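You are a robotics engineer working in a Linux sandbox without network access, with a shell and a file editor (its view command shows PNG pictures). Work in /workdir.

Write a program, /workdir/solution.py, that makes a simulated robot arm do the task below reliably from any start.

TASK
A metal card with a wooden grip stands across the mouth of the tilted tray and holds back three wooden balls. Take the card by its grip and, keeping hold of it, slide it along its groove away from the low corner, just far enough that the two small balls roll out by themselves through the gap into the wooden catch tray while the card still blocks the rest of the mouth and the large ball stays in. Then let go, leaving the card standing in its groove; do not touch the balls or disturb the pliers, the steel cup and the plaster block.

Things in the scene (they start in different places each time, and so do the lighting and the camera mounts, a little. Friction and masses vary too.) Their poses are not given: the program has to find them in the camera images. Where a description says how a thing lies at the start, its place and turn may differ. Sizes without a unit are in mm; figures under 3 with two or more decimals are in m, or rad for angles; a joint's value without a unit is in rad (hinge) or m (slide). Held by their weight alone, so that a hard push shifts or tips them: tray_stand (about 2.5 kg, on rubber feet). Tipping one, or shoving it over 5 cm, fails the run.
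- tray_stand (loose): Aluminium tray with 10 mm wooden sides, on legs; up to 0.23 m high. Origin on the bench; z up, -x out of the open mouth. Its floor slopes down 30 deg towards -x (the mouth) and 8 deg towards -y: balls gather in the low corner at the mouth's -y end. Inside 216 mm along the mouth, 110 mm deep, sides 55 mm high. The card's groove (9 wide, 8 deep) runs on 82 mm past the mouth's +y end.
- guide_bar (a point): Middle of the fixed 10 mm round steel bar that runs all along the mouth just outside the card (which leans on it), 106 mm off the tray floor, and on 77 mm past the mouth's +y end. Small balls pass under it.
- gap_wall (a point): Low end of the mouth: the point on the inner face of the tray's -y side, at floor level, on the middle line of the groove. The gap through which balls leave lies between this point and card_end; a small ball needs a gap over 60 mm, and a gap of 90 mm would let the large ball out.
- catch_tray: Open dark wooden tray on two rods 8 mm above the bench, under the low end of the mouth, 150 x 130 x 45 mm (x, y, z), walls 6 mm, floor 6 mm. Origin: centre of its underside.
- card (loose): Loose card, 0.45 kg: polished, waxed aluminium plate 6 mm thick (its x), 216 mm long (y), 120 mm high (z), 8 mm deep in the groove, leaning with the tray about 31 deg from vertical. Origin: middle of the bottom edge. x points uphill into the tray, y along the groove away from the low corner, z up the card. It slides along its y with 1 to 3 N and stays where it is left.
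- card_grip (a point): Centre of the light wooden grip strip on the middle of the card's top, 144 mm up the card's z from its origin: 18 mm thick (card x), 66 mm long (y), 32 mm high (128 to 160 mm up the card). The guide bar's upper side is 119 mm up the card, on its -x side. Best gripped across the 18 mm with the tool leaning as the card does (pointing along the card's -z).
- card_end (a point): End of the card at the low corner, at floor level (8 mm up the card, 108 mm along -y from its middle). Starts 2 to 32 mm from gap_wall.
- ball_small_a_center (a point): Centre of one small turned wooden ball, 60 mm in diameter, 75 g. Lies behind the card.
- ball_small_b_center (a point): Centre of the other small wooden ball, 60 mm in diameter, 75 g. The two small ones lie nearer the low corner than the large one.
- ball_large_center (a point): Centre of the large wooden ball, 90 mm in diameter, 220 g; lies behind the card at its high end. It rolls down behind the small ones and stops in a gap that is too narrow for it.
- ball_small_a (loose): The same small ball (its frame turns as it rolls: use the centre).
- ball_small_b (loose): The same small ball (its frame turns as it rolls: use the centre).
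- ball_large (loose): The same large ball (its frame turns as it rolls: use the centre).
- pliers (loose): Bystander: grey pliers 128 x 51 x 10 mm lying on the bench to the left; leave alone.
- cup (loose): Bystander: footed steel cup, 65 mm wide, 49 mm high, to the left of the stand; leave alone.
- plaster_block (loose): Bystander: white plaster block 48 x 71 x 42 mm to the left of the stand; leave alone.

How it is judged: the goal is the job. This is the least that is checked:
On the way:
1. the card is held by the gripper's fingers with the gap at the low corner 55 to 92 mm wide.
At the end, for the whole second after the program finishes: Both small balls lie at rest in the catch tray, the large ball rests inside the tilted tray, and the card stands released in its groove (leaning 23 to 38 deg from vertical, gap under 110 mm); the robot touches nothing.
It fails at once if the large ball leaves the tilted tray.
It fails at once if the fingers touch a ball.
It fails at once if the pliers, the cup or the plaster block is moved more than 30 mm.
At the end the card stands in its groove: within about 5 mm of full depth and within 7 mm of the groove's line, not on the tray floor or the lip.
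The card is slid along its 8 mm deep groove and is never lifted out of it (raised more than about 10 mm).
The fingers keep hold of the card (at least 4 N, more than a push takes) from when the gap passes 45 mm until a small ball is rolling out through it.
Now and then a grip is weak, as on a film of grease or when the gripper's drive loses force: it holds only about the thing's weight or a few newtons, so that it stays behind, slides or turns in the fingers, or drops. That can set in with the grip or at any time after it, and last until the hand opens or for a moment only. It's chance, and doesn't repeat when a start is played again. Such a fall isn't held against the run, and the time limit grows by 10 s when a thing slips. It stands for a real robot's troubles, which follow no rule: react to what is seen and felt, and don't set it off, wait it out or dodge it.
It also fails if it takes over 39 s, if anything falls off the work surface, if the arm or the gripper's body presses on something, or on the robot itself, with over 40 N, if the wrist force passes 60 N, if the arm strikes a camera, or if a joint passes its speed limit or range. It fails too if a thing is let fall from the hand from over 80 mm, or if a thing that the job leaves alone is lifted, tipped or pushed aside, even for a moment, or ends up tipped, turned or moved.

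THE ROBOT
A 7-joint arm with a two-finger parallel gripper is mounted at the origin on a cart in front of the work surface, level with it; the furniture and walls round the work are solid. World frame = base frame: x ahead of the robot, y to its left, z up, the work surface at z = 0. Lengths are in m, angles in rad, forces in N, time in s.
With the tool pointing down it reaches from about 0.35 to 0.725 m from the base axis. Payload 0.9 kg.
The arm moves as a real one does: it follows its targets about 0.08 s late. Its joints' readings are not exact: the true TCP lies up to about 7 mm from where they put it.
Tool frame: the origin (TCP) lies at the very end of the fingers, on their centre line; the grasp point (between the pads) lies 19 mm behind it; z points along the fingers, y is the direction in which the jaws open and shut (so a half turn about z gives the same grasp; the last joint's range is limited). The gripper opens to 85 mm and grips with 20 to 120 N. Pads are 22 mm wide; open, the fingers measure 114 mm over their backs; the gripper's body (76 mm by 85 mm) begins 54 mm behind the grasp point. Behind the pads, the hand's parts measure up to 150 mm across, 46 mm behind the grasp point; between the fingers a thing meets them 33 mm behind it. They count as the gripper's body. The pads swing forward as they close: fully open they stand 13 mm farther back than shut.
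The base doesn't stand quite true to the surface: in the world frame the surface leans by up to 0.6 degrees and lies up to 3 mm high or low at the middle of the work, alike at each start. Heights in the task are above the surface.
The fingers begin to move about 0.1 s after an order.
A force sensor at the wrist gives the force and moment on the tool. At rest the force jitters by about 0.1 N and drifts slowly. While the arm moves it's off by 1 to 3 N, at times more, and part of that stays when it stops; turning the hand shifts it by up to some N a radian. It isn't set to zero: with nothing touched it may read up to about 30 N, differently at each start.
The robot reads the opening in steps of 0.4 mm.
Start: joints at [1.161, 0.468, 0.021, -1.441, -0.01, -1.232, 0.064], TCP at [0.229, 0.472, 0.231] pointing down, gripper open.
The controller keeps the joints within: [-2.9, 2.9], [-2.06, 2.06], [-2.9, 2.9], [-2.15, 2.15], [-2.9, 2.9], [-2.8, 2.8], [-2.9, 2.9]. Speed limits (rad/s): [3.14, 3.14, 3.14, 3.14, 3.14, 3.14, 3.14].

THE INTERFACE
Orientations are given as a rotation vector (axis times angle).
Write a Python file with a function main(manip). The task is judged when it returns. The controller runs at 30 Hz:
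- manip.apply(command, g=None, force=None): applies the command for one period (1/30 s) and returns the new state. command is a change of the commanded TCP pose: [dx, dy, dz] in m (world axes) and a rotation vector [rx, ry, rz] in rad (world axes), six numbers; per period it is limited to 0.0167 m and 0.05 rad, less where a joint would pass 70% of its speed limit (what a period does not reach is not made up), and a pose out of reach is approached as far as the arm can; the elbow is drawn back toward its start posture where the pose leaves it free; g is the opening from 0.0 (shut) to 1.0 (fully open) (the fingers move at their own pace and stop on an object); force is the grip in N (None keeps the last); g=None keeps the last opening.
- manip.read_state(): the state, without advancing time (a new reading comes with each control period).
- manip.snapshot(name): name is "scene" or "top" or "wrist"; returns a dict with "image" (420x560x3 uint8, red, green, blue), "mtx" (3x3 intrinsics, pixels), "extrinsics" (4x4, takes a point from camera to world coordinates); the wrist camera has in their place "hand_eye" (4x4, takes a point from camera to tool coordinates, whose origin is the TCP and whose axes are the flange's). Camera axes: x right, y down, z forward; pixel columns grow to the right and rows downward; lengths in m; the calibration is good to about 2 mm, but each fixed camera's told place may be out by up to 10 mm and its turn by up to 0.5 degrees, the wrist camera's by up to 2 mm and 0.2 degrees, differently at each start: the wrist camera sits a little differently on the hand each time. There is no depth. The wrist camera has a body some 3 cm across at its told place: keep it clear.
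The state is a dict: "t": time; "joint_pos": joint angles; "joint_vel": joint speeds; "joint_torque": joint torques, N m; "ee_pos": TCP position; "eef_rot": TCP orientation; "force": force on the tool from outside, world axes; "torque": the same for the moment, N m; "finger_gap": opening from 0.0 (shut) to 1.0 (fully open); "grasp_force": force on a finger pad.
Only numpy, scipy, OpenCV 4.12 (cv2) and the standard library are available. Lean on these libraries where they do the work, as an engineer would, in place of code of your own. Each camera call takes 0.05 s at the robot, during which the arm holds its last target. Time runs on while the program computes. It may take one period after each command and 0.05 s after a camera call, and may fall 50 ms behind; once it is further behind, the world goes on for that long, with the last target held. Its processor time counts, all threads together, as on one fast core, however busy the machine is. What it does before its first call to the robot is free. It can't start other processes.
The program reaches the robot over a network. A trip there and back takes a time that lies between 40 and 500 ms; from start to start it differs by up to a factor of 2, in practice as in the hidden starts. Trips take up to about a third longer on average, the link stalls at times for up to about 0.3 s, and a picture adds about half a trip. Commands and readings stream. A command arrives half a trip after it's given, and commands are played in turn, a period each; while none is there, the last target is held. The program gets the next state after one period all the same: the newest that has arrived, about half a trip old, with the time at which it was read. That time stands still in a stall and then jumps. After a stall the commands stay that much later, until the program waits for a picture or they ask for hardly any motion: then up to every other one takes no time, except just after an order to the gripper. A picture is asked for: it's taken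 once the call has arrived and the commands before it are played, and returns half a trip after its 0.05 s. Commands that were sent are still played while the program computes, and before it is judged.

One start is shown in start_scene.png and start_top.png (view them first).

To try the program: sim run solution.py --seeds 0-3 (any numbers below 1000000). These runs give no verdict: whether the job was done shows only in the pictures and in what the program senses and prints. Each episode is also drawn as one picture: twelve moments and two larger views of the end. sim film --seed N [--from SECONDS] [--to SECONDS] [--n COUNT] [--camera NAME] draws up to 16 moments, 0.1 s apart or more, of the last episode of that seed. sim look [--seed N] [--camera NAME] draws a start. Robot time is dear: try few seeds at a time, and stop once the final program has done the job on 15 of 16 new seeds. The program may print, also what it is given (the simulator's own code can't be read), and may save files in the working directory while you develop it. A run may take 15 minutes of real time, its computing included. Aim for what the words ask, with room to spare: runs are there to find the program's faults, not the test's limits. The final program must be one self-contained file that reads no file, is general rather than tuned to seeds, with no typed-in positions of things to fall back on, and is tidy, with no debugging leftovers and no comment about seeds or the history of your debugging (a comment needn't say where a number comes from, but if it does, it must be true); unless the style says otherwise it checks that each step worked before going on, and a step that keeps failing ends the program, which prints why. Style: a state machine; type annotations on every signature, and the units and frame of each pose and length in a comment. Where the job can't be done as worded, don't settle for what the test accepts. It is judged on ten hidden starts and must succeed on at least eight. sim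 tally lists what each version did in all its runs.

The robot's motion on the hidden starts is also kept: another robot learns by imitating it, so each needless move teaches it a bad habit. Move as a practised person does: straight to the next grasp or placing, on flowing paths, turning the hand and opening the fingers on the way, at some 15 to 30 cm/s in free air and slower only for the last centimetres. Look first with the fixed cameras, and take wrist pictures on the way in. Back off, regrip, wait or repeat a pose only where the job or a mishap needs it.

View /workdir/start_scene.png

View /workdir/start_top.png

```bash
cd /workdir; ls -la; sim --help; sim run --help; sim look --help; sim film --help; nproc; python3 -V
```

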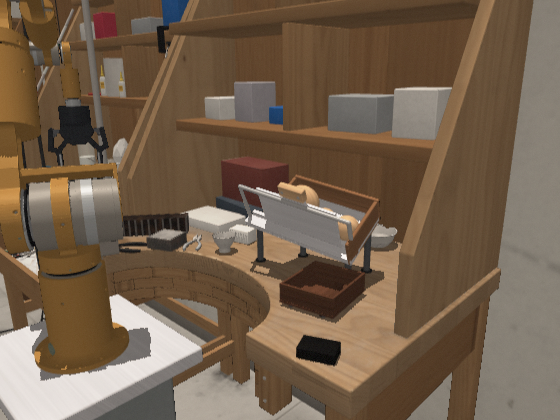

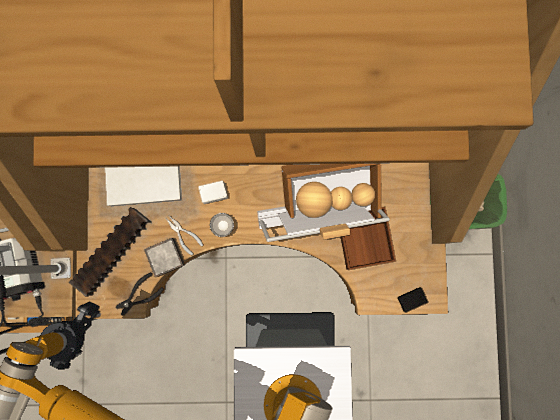

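```text
total 728
drwxr-xr-x  3 agent agent   4096 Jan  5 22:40 .
drwxr-xr-x 23 root  root    4096 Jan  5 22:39 ..
drwxr-xr-x  2 agent agent   4096 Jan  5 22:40 pics
-rw-r--r--  1 agent agent 331109 Jan  1  1970 start_scene.png
-rw-r--r--  1 agent agent 400618 Jan  1  1970 start_top.png
usage: sim [-h] {run,look,film,tally} ...

positional arguments:
  {run,look,film,tally}

options:
  -h, --help            show this help message and exit
usage: sim run [-h] [--seeds SEEDS] [--film] program

positional arguments:
  program

options:
  -h, --help     show this help message and exit
  --seeds SEEDS
  --film
usage: sim look [-h] [--seed SEED] [--camera CAMERA]

options:
  -h, --help       show this help message and exit
  --seed SEED
  --camera CAMERA
usage: sim film [-h] [--seed SEED] [--from START] [--to STOP] [--n N]
                [--camera CAMERA]

options:
  -h, --help       show this help message and exit
  --seed SEED
  --from START
  --to STOP
  --n N
  --camera CAMERA
4
Python 3.13.15
```

```bash
cd /workdir; ls pics; for s in 0 1 2; do sim look --seed $s; done; sim look --seed 0 --camera wrist; sim tally; ls pics; python3 -c "import cv2,scipy,numpy;print(cv2.__version__,scipy.__version__,numpy.__version__)"; python3 -c "import matplotlib"
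```

```text
picture: /workdir/pics/look_1.png
picture: /workdir/pics/look_2.png
picture: /workdir/pics/look_3.png
picture: /workdir/pics/look_4.png
no runs yet
look_1.png
look_2.png
look_3.png
look_4.png
4.12.0 1.16.1 2.3.5
Traceback (most recent call last):
  File "<string>", line 1, in <module>
    import matplotlib
ModuleNotFoundError: No module named 'matplotlib'
```

View /workdir/pics/look_1.png

View /workdir/pics/look_2.png

View /workdir/pics/look_4.png

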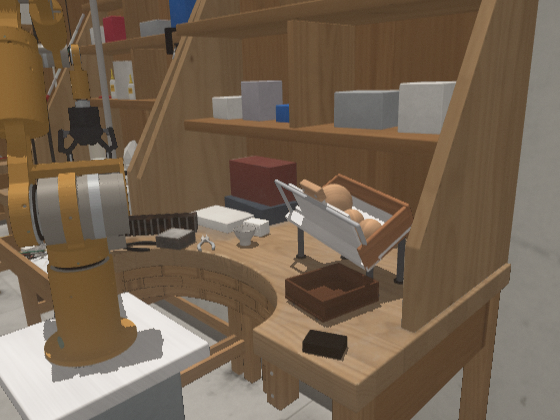

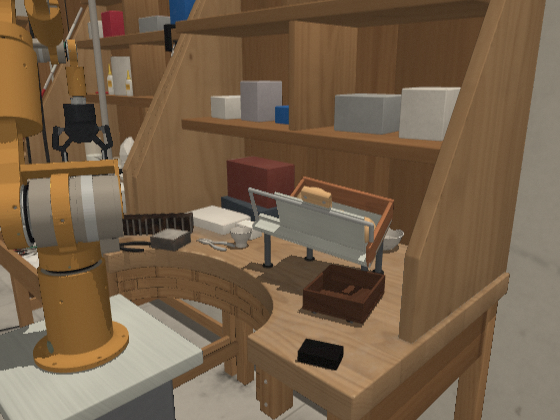

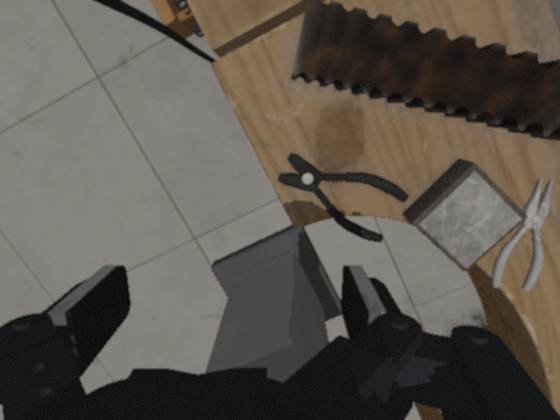

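```bash
cd /workdir; mkdir -p data dev; cat > dev/probe0.py <<'E'
import numpy as np, pickle, os, time
def main(manip):
    s=manip.read_state(); print(s)
    d={'state':s}
    for n in ('scene','top','wrist'):
        d[n]=manip.snapshot(n); print(n, manip.read_state()['t'])
    ts=[manip.apply([0]*6)['t'] for i in range(6)]
    print(ts)
    k=len([f for f in os.listdir('/workdir/data') if f.startswith('p0_')])
    pickle.dump(d,open('/workdir/data/p0_%s.pkl'%abs(hash(d['top']['extrinsics'].tobytes())%100000),'wb'))
    np.set_printoptions(precision=4,suppress=True)
    for n in ('scene','top','wrist'):
        print(n,{k:v for k,v in d[n].items() if k!='image'})
E
sim run dev/probe0.py --seeds 0-1; ls data pics
```

```text
seed 0: ran (2.19 s)
  peaks (forces smoothed over 0.04 s; joint_speed as a share of its limit): {'wrist_N': 0.12, 'joint_speed': 0.0}
  printed:
    {'t': 0.0, 'joint_pos': array([ 1.16136948,  0.46903782,  0.02060172, -1.44203749, -0.00968966,
           -1.23205937,  0.06444626]), 'joint_vel': array([-0.00172925, -0.00043469, -0.00107849,  0.00492579,  0.00042056,
            0.00383322,  0.00046025]), 'joint_torque': array([ 1.24290248e-01, -2.77518784e+01, -8.85728978e-01,  1.05422356e+01,
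           -4.71180411e-01, -2.42383133e-02,  2.07748691e-02]), 'ee_pos': array([0.22898857, 0.47205793, 0.23070633]), 'eef_rot': array([ 2.66194236e+00,  1.66711827e+00, -2.00030410e-03]), 'force': array([  8.89088597,  17.44547881, -29.24396185]), 'torque': array([ 0.41023298, -0.51919468, -0.18777805]), 'grasp_force': 0.0, 'finger_gap': 0.9988875878220139}
    scene 0.15
    top 0.3833
    wrist 0.5917
    [0.6167, 0.65, 0.675, 0.7167, 0.7167, 0.7917]
    scene {'mtx': array([[462.4223,   0.    , 283.5166],
           [  0.    , 462.4223, 211.1298],
           [  0.    ,   0.    ,   1.    ]]), 'extrinsics': array([[ 0.702 , -0.2143,  0.6792, -0.282 ],
           [-0.7115, -0.1702,  0.6817, -0.8004],
           [-0.0305, -0.9618, -0.272 ,  0.4637],
           [ 0.    ,  0.    ,  0.    ,  1.    ]])}
    top {'mtx': array([[531.2578,   0.    , 285.2486],
           [  0.    , 531.2578, 210.3058],
           [  0.    ,   0.    ,   1.    ]]), 'extrinsics': array([[-0.0002, -0.9952,  0.098 ,  0.3916],
           [-1.    ,  0.0002,  0.0007,  0.0134],
           [-0.0007, -0.098 , -0.9952,  1.4599],
           [ 0.    ,  0.    ,  0.    ,  1.    ]])}
    wrist {'mtx': array([[352.4872,   0.    , 283.7546],
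           [  0.    , 352.4872, 208.7322],
           [  0.    ,   0.    ,   1.    ]]), 'hand_eye': array([[-0.0012, -0.9655, -0.2604,  0.0649],
           [ 1.    , -0.001 , -0.0008,  0.02  ],
           [ 0.0005, -0.2604,  0.9655, -0.1423],
           [ 0.    ,  0.    ,  0.    ,  1.    ]])}
seed 1: ran (2.02 s)
  peaks (forces smoothed over 0.04 s; joint_speed as a share of its limit): {'wrist_N': 0.12, 'joint_speed': 0.0}
  printed:
    {'t': 0.0, 'joint_pos': array([ 1.16139914,  0.46906501,  0.02056035, -1.44206702, -0.00968128,
           -1.2319809 ,  0.06438762]), 'joint_vel': array([-0.00149272,  0.00016602,  0.00200753,  0.0063251 ,  0.0006236 ,
            0.00260544,  0.00092366]), 'joint_torque': array([ 1.27321866e-01, -2.77293203e+01, -8.74884470e-01,  1.05690885e+01,
           -4.51085927e-01, -1.55744165e-02,  2.04216697e-02]), 'ee_pos': array([0.22899304, 0.47206451, 0.23068389]), 'eef_rot': array([ 2.66190529e+00,  1.66718559e+00, -1.96384022e-03]), 'force': array([  2.69660497, -16.37660819,  -7.53407964]), 'torque': array([-0.17291219,  0.05960977, -0.21499224]), 'grasp_force': 0.0, 'finger_gap': 0.9988875878220139}
    scene 0.1167
    top 0.275
    wrist 0.45
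    [0.4833, 0.5167, 0.55, 0.5833, 0.6083, 0.65]
    scene {'mtx': array([[462.4223,   0.    , 283.5166],
           [  0.    , 462.4223, 211.1298],
           [  0.    ,   0.    ,   1.    ]]), 'extrinsics': array([[ 0.7052, -0.1942,  0.6819, -0.264 ],
           [-0.709 , -0.1925,  0.6784, -0.7809],
           [-0.0005, -0.9619, -0.2734,  0.4627],
           [ 0.    ,  0.    ,  0.    ,  1.    ]])}
    top {'mtx': array([[531.2578,   0.    , 285.2486],
           [  0.    , 531.2578, 210.3058],
           [  0.    ,   0.    ,   1.    ]]), 'extrinsics': array([[-0.0191, -0.9971,  0.0739,  0.3865],
           [-0.9998,  0.0191, -0.0018,  0.0042],
           [ 0.0004, -0.0739, -0.9973,  1.4522],
           [ 0.    ,  0.    ,  0.    ,  1.    ]])}
    wrist {'mtx': array([[352.4872,   0.    , 283.7546],
           [  0.    , 352.4872, 208.7322],
           [  0.    ,   0.    ,   1.    ]]), 'hand_eye': array([[-0.0012, -0.9655, -0.2604,  0.0649],
           [ 1.    , -0.001 , -0.0008,  0.02  ],
           [ 0.0005, -0.2604,  0.9655, -0.1423],
           [ 0.    ,  0.    ,  0.    ,  1.    ]])}
seed 0 drawn, picture: /workdir/pics/film_2_0.png
seed 1 drawn, picture: /workdir/pics/film_2_1.png
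2 run
data:
p0_52339.pkl
p0_82156.pkl

pics:
film_2_0.png
film_2_1.png
look_1.png
look_2.png
look_3.png
look_4.png
```

```bash
cd /workdir; cat > dev/crop.py <<'E'
import pickle,glob,cv2,numpy as np,os
rows=[]
for f in sorted(glob.glob('data/p0_*'),key=os.path.getmtime):
    d=pickle.load(open(f,'rb'))
    a=cv2.resize(d['top']['image'][140:290,240:440],None,fx=4,fy=4,interpolation=cv2.INTER_CUBIC)
    b=cv2.resize(d['scene']['image'][165:315,230:430],None,fx=4,fy=4,interpolation=cv2.INTER_CUBIC)
    rows.append(np.hstack([a,b]))
cv2.imwrite('pics/c.png',np.vstack(rows)[...,::-1])
E
python3 dev/crop.py; for s in 2 3 4 5 6 7 8 9 10 11 12 13; do sim look --seed $s --camera top; sim look --seed $s --camera scene; done >/dev/null; ls pics
```

View /workdir/pics/c.png

```text
c.png
film_2_0.png
film_2_1.png
look_1.png
look_10.png
look_11.png
look_12.png
look_13.png
look_14.png
look_15.png
look_16.png
look_17.png
look_18.png
look_19.png
look_2.png
look_20.png
look_21.png
look_22.png
look_23.png
look_24.png
look_25.png
look_26.png
look_27.png
look_28.png
look_3.png
look_4.png
look_5.png
look_6.png
look_7.png
look_8.png
look_9.png
```

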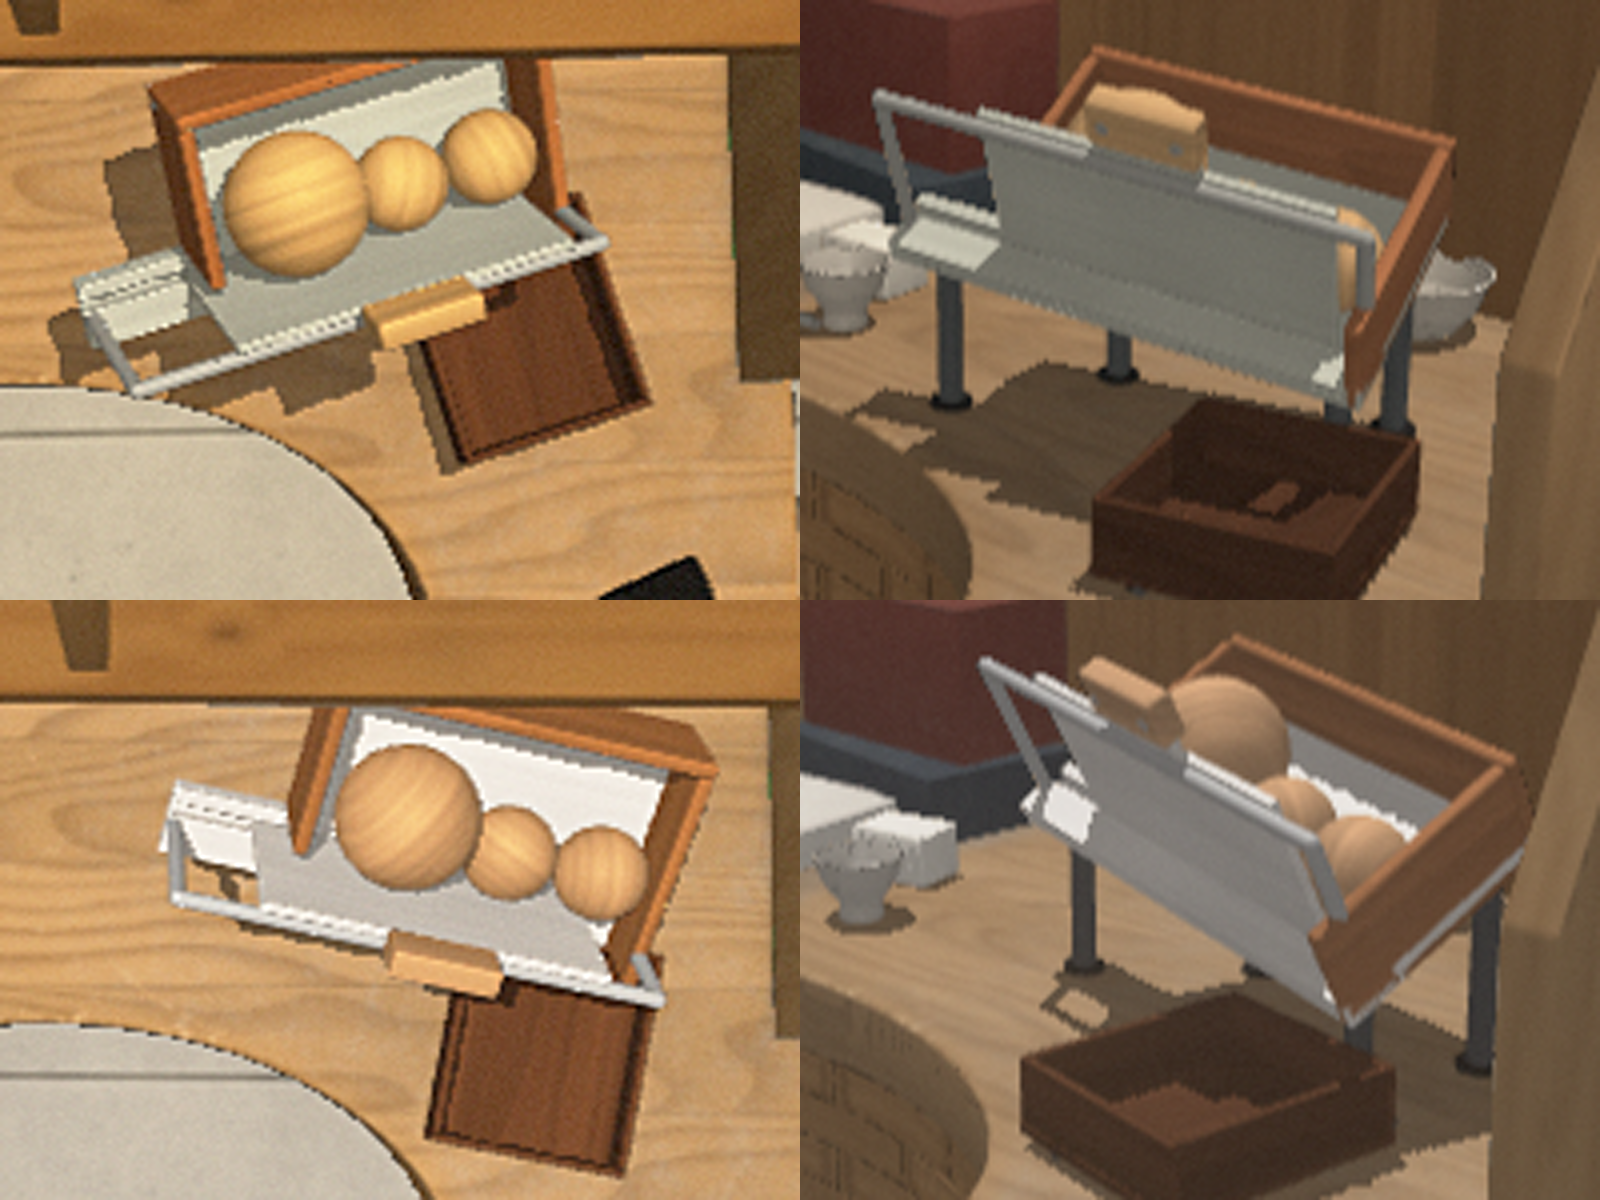

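```bash
cd /workdir; python3 -c "
import cv2,numpy as np
T=[cv2.imread(f'pics/look_{i}.png') for i in range(5,29,2)]
S=[cv2.imread(f'pics/look_{i}.png') for i in range(6,29,2)]
print(T[0].shape)
t=[cv2.resize(x[140:300,220:450],None,fx=2,fy=2,interpolation=cv2.INTER_CUBIC) for x in T]
s=[cv2.resize(x[160:320,210:440],None,fx=2,fy=2,interpolation=cv2.INTER_CUBIC) for x in S]
cv2.imwrite('pics/t.png',np.vstack([np.hstack(t[i:i+4]) for i in (0,4,8)]))
cv2.imwrite('pics/s.png',np.vstack([np.hstack(s[i:i+4]) for i in (0,4,8)]))
"
```

View /workdir/pics/t.png

View /workdir/pics/s.png

```text
(420, 560, 3)
```

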